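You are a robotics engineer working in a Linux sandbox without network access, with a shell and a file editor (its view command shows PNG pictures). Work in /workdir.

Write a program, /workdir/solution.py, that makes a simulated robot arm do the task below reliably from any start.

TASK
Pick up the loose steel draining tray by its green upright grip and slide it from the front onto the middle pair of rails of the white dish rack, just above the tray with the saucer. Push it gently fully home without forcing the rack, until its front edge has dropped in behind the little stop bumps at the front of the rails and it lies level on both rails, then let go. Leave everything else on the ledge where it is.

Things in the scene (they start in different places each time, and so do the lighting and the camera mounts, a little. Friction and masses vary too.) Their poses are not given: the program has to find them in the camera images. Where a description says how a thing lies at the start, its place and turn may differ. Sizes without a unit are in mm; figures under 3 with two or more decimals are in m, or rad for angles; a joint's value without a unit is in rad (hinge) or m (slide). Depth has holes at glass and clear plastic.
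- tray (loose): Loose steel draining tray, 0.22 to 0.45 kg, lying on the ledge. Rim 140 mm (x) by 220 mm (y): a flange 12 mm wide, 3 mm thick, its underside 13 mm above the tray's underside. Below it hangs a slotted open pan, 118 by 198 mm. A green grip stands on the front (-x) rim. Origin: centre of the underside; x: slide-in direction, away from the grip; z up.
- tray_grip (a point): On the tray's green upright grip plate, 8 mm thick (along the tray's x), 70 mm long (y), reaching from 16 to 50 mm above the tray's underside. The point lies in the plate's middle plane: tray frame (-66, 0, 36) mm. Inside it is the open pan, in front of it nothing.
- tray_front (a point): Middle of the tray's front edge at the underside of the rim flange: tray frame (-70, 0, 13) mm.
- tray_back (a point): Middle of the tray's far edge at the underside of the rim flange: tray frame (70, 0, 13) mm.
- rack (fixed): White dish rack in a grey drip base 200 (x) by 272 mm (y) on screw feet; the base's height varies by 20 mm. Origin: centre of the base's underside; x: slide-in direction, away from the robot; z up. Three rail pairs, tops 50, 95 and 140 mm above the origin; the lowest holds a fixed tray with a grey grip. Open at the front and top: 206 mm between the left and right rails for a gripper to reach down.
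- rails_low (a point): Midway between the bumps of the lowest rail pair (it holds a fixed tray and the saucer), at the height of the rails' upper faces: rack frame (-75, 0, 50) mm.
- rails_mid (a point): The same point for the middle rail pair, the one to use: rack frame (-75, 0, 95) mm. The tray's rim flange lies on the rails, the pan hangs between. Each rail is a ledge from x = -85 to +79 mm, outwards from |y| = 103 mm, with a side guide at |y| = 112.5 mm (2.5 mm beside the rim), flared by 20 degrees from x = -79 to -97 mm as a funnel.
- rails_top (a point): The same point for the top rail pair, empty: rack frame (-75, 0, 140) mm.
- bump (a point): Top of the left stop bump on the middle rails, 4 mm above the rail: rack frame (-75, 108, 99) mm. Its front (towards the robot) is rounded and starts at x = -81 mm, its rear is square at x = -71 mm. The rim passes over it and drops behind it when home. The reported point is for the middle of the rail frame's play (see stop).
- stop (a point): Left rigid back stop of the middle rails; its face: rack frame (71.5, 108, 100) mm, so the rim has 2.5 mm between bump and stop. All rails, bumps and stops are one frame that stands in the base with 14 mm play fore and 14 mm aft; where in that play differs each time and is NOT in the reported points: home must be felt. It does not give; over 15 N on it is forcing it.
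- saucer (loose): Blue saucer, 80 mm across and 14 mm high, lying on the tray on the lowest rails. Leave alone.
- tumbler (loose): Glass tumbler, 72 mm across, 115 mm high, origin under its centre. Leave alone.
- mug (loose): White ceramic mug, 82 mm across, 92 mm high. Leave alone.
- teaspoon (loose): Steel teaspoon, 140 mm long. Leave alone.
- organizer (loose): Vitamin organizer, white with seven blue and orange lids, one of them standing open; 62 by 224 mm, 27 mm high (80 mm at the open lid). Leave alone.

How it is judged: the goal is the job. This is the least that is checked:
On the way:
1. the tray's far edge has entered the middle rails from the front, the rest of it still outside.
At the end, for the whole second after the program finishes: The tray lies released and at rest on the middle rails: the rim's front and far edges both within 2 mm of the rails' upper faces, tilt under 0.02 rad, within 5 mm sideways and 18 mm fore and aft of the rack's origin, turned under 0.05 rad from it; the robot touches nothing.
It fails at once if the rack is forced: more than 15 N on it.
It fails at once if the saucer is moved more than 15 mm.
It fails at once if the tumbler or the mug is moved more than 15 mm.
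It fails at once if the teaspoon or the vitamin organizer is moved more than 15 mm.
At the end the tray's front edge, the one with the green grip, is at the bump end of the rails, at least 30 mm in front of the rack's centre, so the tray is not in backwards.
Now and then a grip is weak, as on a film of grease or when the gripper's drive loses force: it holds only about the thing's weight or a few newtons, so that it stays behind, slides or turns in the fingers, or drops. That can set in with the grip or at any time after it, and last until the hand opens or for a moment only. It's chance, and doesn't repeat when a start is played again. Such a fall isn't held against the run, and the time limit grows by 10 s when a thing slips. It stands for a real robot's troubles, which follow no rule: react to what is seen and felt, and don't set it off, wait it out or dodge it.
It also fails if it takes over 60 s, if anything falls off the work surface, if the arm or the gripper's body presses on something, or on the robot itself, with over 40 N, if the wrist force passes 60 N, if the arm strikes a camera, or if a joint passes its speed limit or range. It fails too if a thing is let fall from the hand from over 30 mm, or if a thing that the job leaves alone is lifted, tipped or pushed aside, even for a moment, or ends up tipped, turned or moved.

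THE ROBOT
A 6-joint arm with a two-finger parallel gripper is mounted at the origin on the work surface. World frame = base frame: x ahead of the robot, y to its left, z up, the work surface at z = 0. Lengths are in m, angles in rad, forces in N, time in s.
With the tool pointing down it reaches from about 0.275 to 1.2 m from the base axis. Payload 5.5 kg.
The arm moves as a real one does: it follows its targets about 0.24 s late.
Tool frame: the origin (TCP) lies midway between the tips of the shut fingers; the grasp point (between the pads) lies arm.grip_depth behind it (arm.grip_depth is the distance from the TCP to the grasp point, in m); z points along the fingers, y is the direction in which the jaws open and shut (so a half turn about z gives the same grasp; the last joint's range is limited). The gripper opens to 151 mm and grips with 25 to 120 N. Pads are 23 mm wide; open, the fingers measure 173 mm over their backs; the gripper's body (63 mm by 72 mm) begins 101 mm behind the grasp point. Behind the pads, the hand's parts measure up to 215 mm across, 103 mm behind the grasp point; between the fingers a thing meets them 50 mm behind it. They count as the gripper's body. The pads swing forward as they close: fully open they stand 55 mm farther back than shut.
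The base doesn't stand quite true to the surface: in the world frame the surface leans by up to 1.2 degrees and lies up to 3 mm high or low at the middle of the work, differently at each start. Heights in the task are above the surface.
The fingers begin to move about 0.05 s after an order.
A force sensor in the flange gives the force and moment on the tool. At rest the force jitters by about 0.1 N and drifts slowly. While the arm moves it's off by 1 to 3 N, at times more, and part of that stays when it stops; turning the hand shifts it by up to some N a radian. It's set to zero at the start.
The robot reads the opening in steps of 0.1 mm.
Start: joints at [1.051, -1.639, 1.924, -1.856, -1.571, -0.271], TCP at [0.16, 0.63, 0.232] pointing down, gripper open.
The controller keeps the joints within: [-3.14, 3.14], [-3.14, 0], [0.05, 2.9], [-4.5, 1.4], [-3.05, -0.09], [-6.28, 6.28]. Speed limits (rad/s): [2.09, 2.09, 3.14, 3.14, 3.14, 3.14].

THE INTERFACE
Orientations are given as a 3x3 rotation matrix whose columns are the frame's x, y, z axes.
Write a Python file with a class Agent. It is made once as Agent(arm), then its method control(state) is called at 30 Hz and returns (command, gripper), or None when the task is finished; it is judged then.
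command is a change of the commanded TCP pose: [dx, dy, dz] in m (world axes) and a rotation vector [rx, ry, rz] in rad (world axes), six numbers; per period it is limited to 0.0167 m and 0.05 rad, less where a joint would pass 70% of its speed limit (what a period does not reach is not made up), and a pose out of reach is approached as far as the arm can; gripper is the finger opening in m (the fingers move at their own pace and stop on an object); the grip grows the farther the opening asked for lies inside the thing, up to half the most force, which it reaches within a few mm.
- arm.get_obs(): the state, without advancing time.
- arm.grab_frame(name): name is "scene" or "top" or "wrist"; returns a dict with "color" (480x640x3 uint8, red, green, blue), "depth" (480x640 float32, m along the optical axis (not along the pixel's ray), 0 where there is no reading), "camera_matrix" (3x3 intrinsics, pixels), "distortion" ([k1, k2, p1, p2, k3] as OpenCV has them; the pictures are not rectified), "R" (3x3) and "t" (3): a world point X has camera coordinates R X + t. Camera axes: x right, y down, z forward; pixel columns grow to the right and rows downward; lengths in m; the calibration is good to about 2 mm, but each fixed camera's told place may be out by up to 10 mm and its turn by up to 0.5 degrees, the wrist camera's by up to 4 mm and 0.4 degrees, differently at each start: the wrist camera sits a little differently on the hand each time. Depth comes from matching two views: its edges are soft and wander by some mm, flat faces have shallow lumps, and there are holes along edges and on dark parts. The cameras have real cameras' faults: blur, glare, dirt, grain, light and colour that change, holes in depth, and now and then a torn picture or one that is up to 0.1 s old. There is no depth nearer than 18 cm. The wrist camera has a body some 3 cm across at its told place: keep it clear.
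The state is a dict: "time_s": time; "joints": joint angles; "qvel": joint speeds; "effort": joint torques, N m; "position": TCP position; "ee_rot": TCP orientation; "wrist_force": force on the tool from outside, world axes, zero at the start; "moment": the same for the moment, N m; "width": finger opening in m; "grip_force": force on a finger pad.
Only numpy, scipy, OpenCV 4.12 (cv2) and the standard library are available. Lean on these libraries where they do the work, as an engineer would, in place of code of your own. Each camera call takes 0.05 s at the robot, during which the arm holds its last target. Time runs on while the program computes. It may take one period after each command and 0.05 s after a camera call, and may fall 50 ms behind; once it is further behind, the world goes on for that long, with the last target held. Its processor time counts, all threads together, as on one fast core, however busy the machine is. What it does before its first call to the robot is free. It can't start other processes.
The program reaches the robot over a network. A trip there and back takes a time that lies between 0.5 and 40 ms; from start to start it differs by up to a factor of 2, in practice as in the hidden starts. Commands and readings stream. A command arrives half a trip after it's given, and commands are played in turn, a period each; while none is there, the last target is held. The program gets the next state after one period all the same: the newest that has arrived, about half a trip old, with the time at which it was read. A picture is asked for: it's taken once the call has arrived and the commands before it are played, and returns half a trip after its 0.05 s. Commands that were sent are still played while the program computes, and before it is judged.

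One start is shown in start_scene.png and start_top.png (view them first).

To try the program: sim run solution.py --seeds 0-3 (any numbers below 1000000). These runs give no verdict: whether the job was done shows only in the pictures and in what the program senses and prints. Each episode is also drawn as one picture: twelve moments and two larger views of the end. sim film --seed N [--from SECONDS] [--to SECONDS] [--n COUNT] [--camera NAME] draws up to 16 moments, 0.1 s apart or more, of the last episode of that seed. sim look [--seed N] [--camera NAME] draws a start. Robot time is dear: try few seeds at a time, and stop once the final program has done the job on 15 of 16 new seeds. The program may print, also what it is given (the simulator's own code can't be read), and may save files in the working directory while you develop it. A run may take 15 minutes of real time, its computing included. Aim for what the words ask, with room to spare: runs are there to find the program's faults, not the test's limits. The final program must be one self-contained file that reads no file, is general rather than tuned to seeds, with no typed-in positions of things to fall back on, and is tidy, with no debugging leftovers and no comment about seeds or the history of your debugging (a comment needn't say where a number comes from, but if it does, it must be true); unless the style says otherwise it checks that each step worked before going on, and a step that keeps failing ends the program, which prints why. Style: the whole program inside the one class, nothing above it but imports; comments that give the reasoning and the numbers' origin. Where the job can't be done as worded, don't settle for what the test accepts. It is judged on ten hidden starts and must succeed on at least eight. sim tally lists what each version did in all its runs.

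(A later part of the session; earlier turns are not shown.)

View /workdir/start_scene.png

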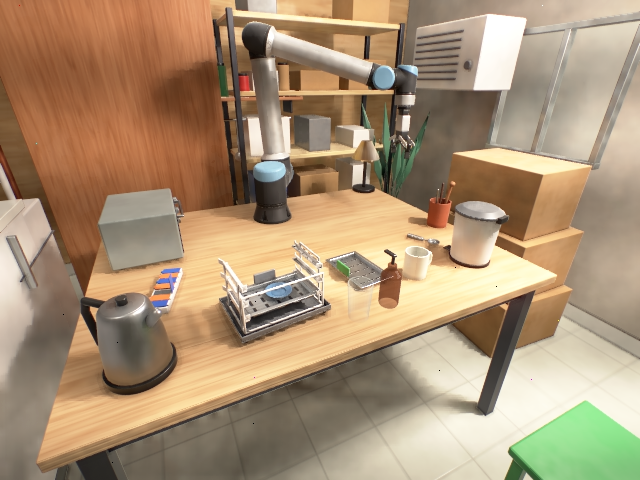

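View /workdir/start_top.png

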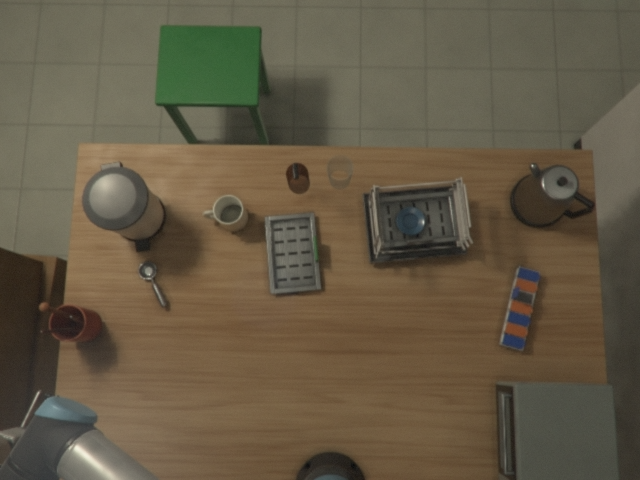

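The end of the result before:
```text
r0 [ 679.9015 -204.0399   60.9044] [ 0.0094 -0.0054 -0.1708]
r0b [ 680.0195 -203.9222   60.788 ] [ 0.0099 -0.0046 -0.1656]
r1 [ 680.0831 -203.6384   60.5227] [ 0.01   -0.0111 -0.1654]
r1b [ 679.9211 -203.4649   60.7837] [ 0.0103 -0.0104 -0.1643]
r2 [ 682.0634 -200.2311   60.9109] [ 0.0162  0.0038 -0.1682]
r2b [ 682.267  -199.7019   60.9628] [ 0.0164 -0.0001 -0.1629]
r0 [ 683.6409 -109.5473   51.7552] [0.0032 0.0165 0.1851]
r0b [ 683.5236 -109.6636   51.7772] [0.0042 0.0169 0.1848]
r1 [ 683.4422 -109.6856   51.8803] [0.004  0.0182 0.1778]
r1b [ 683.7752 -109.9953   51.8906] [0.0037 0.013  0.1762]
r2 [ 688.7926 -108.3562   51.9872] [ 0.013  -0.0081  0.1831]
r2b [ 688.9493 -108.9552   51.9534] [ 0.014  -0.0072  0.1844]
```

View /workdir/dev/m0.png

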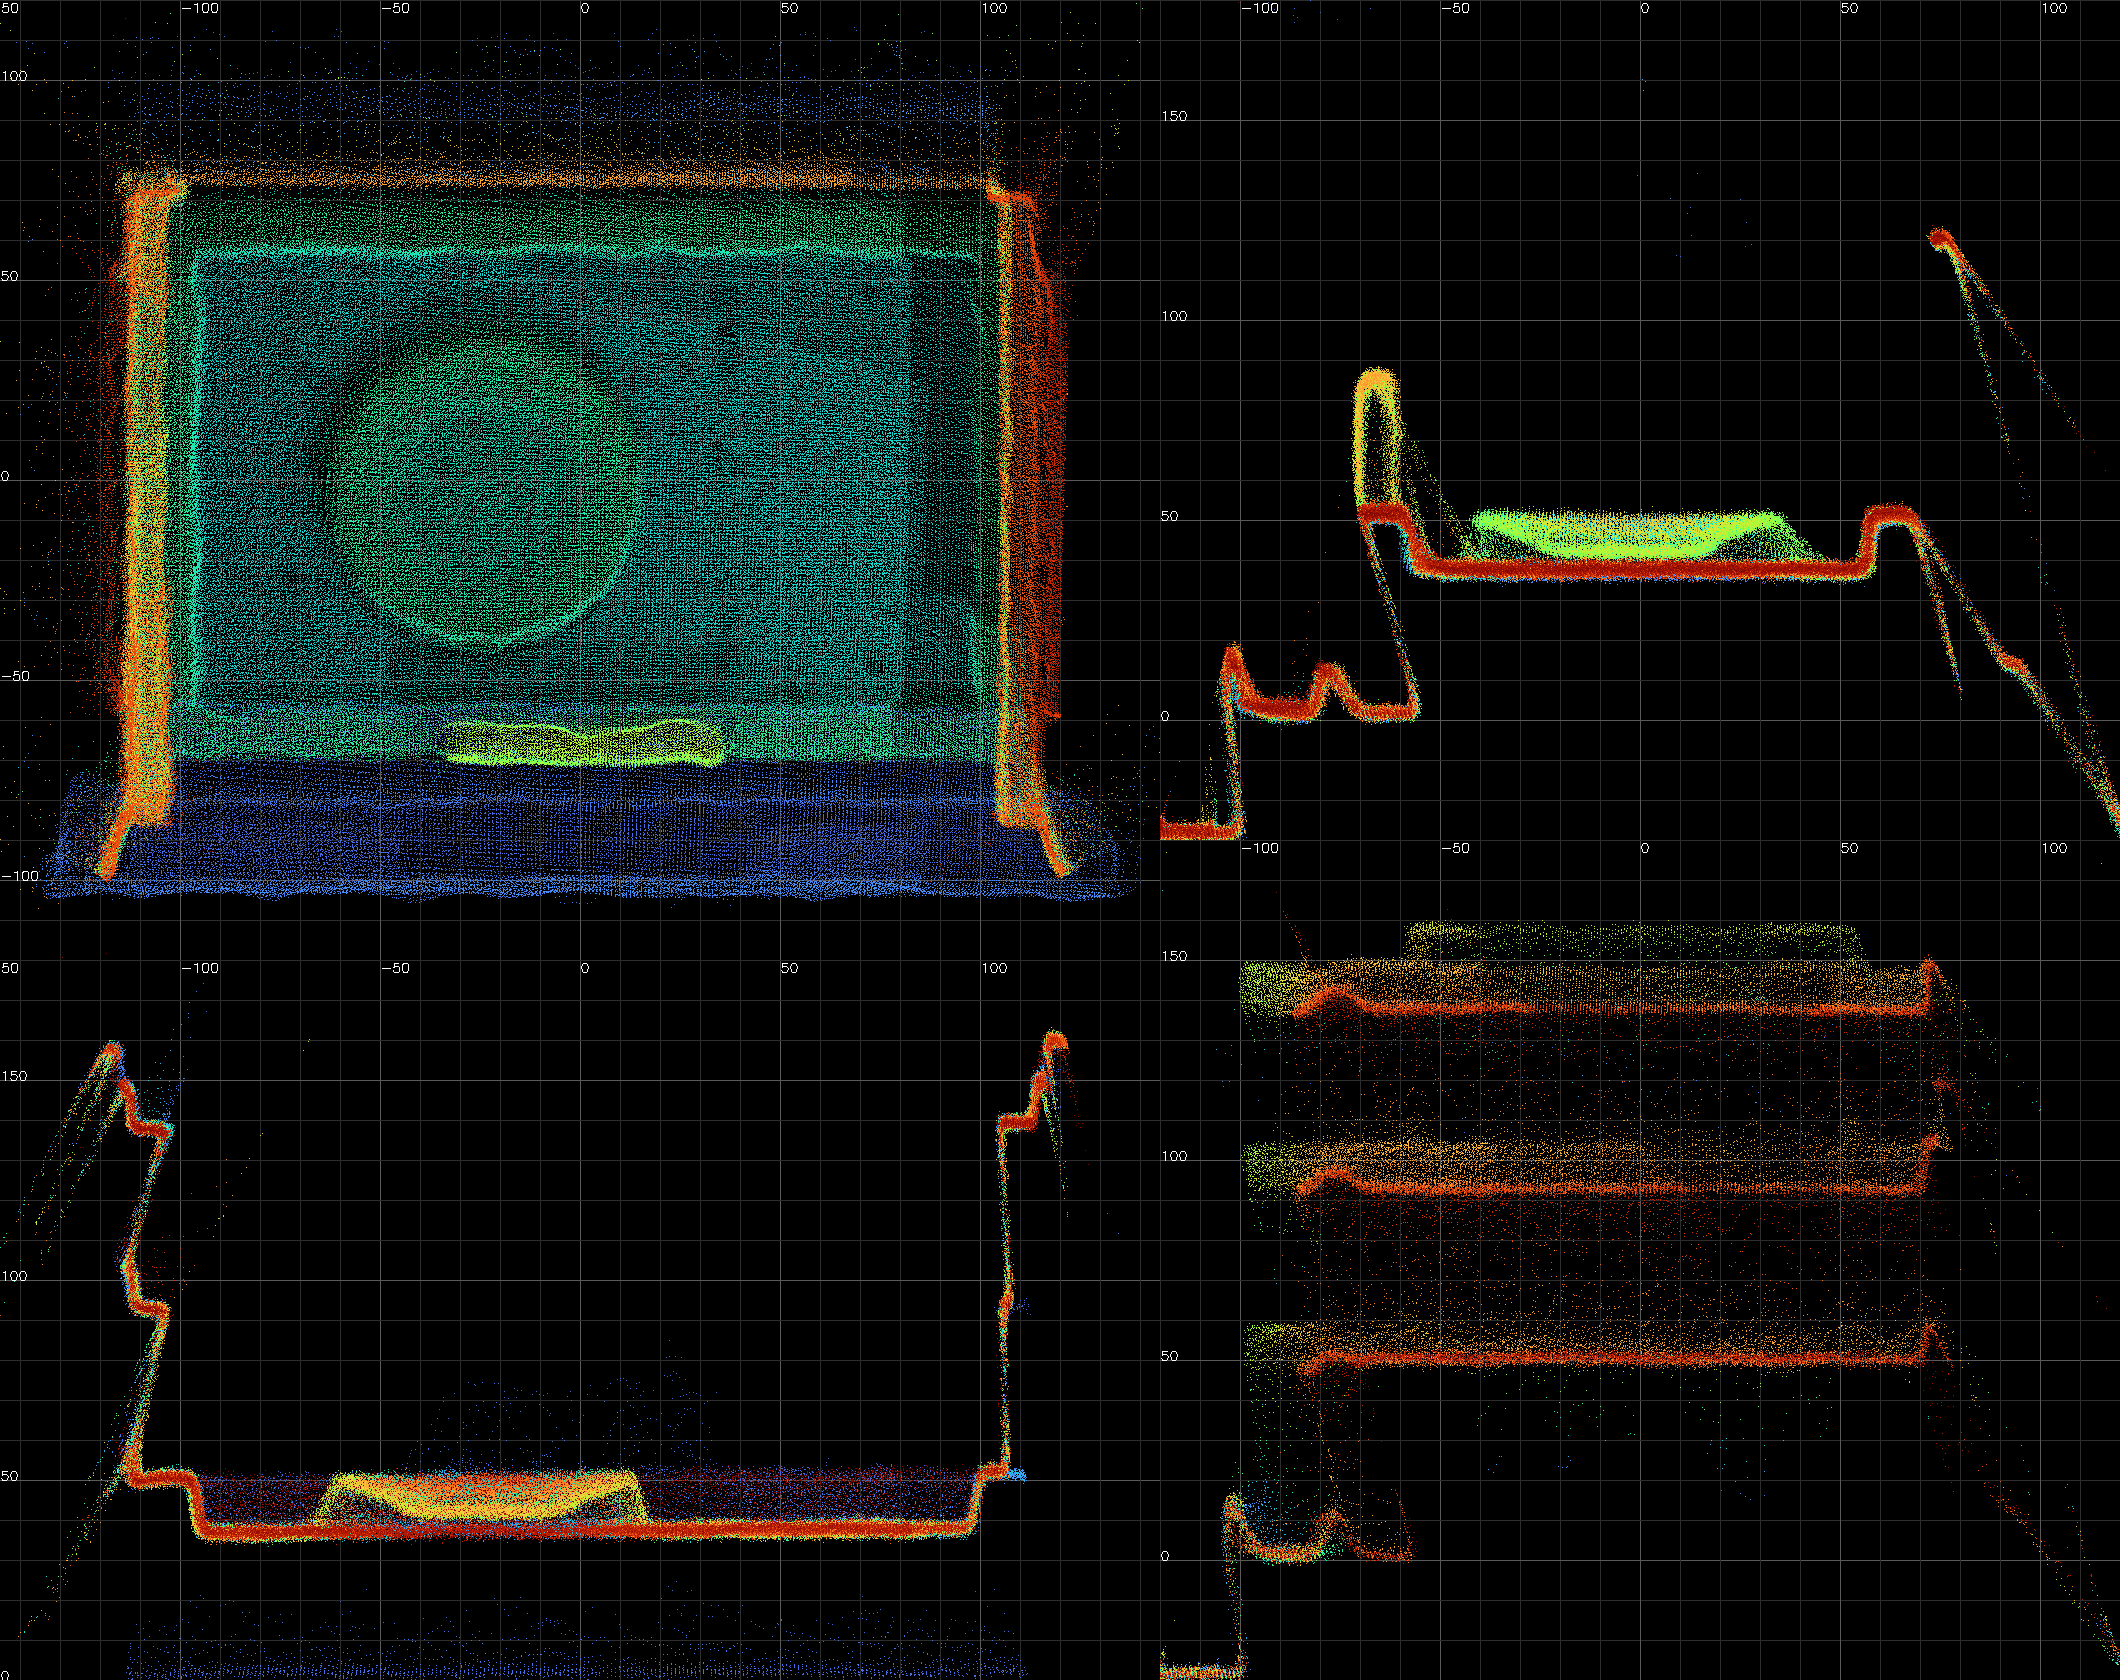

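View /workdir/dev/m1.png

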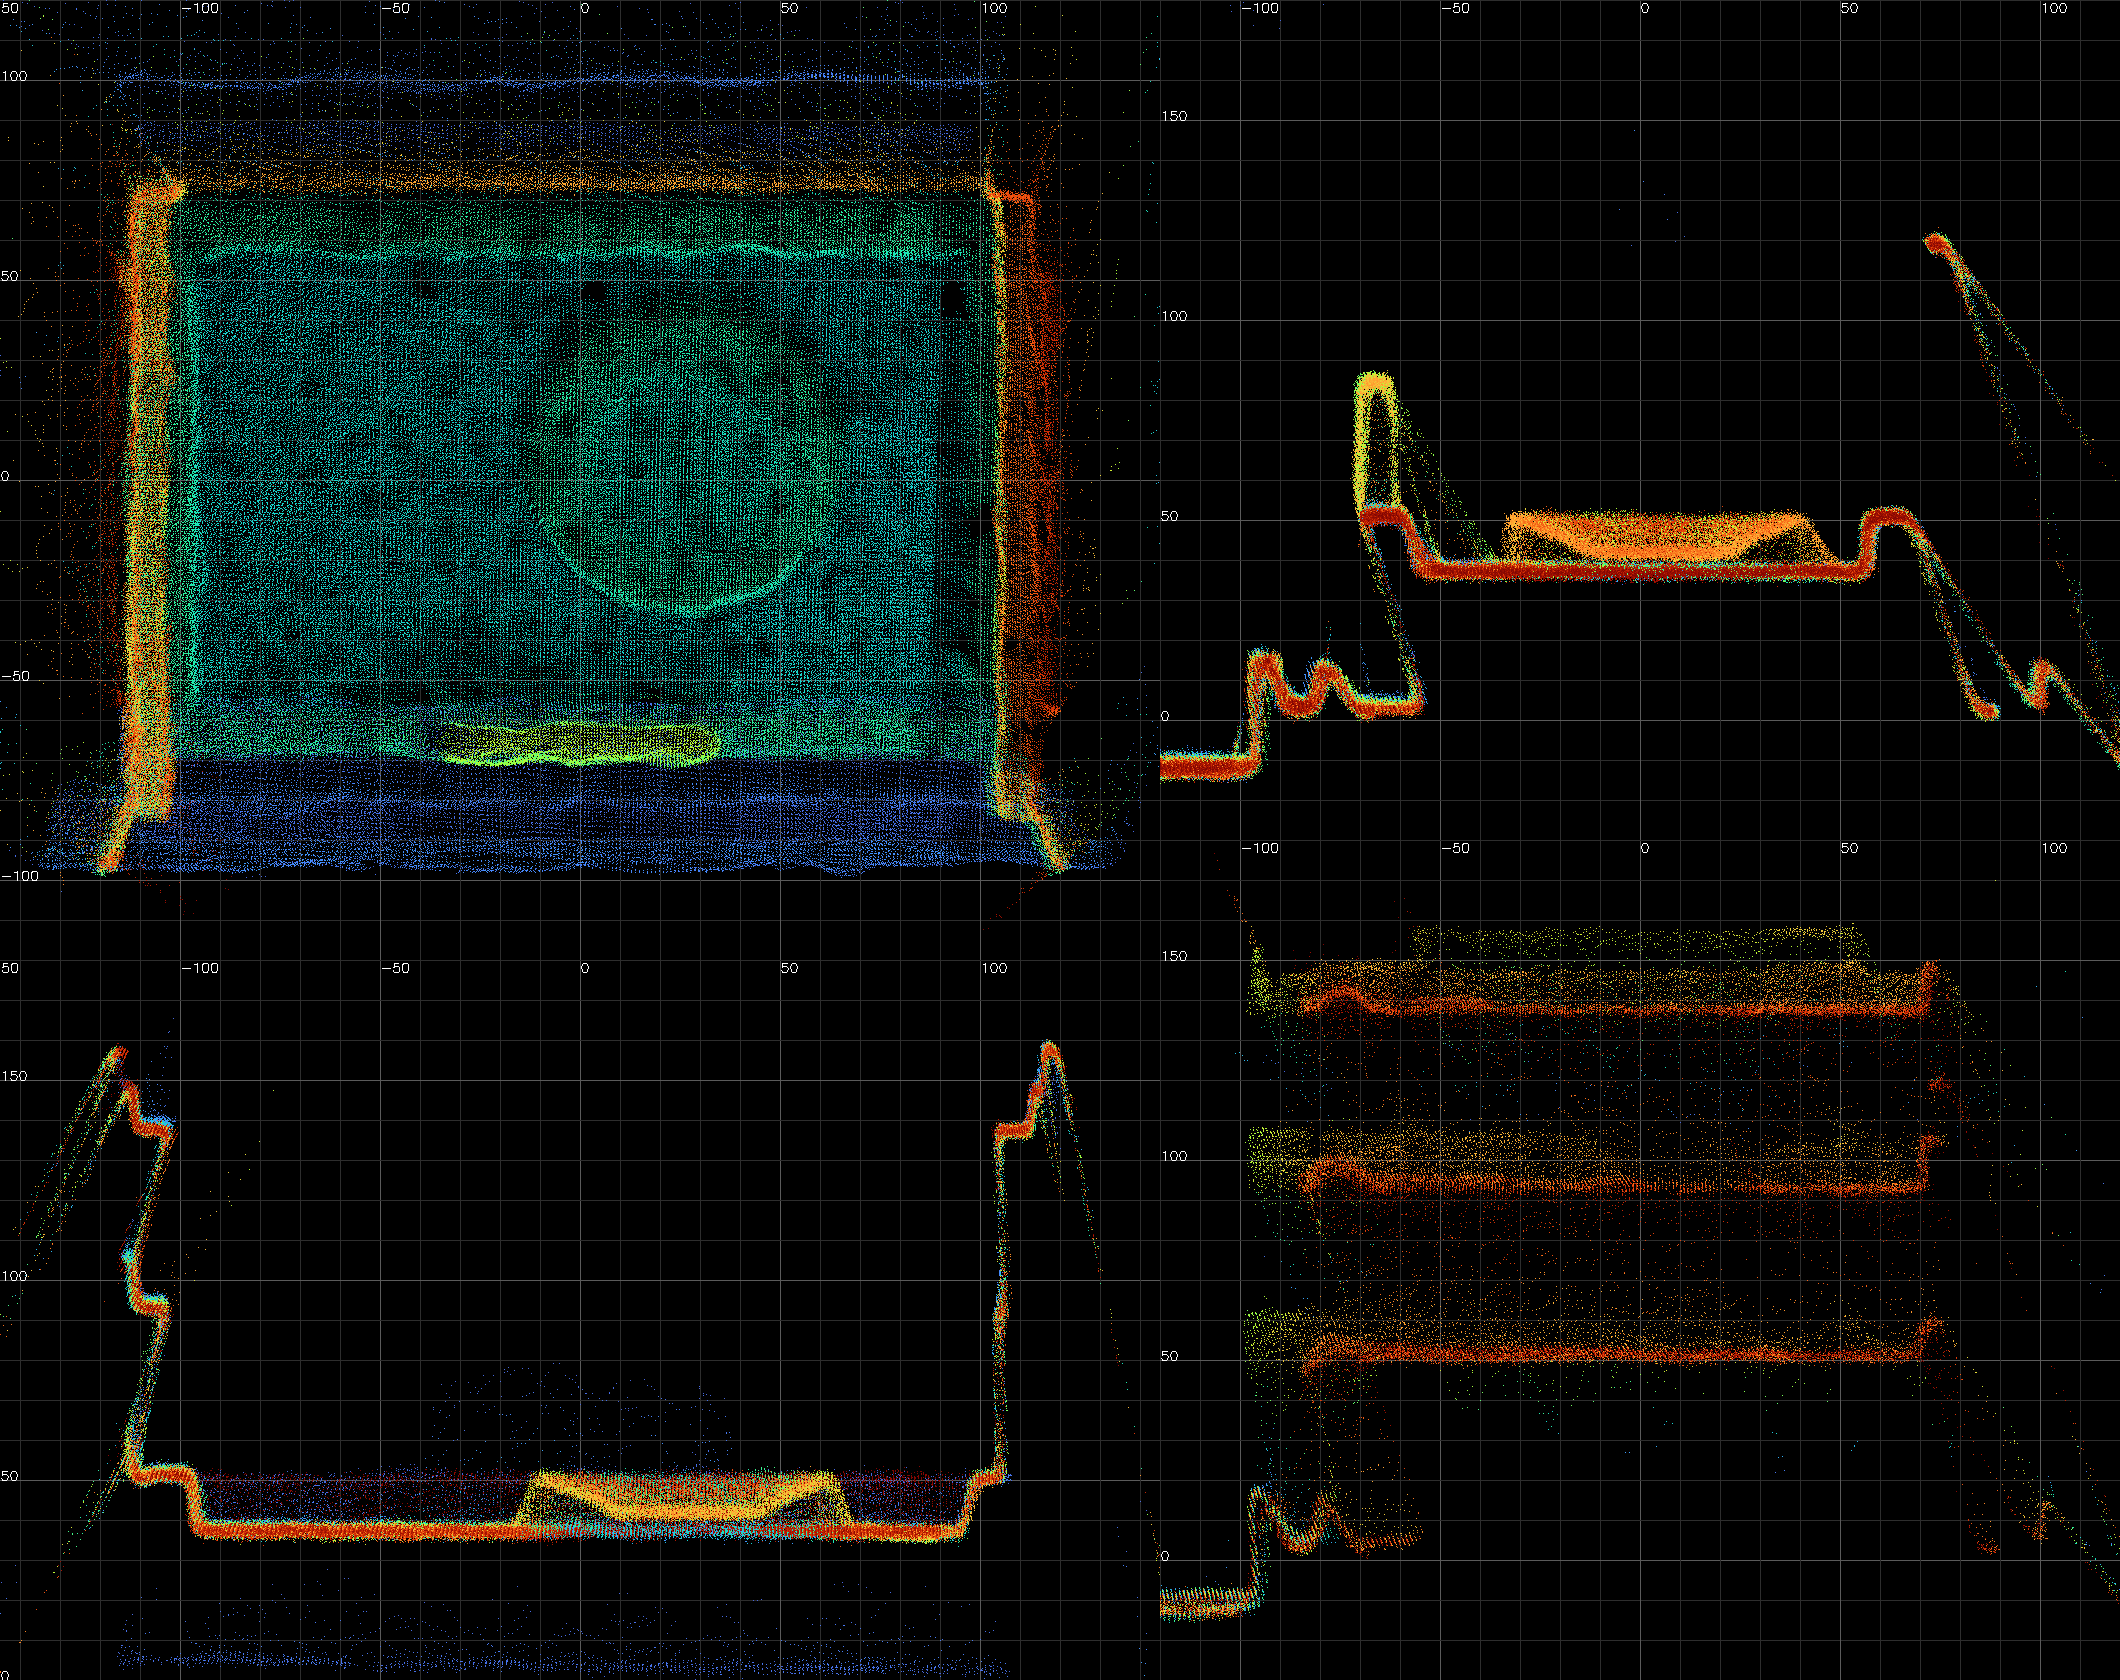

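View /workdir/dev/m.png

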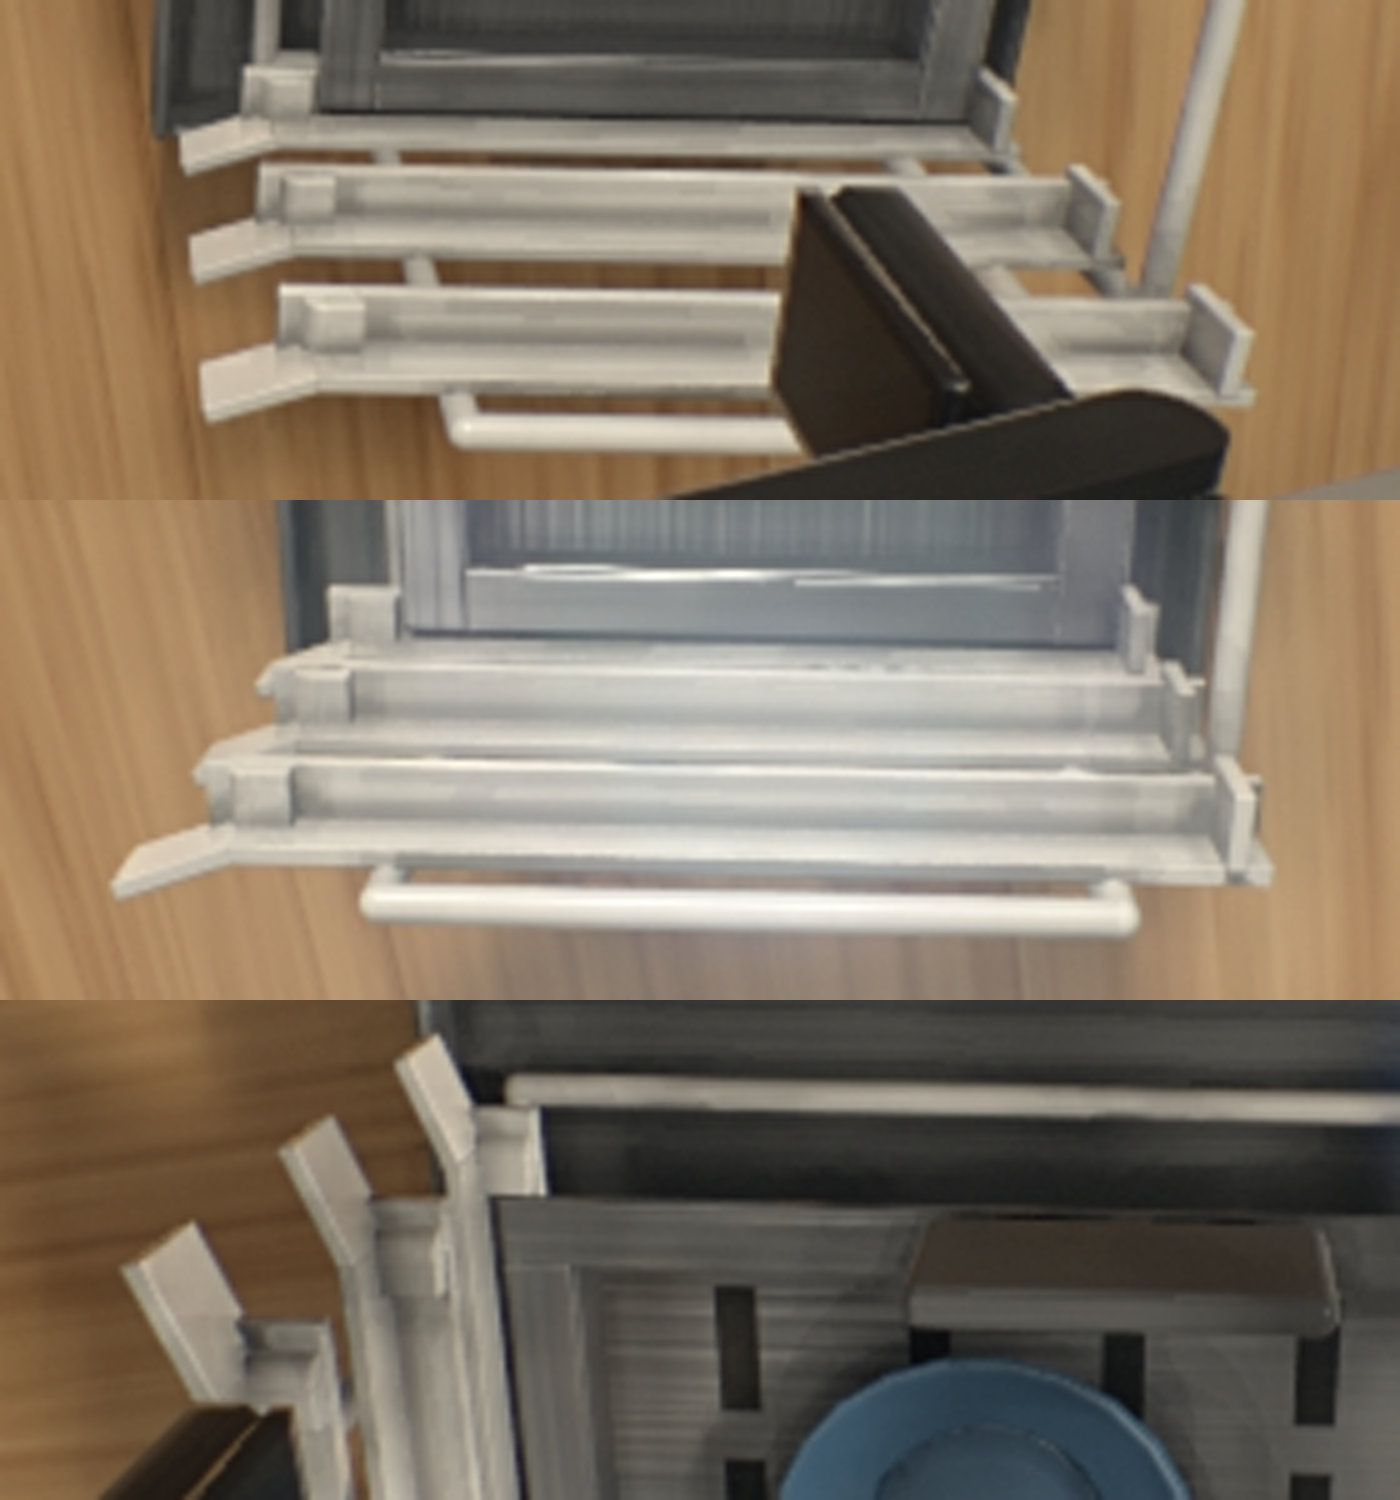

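```bash
cd /workdir; mkdir -p dev/looks; for s in $(seq 13 60); do f=$(sim look --seed $s --camera top | awk '{print $2}'); mv $f dev/looks/$s.png; done; python3 -c "
import cv2,numpy as np
I=[cv2.putText(cv2.imread(f'dev/looks/{i}.png')[130:380,130:480].copy(),str(i),(5,240),0,.7,(255,255,255),2) for i in range(13,61)]
cv2.imwrite('dev/m.png',np.vstack([np.hstack(I[i*6:i*6+6]) for i in range(8)]))"
```

View /workdir/dev/m.png

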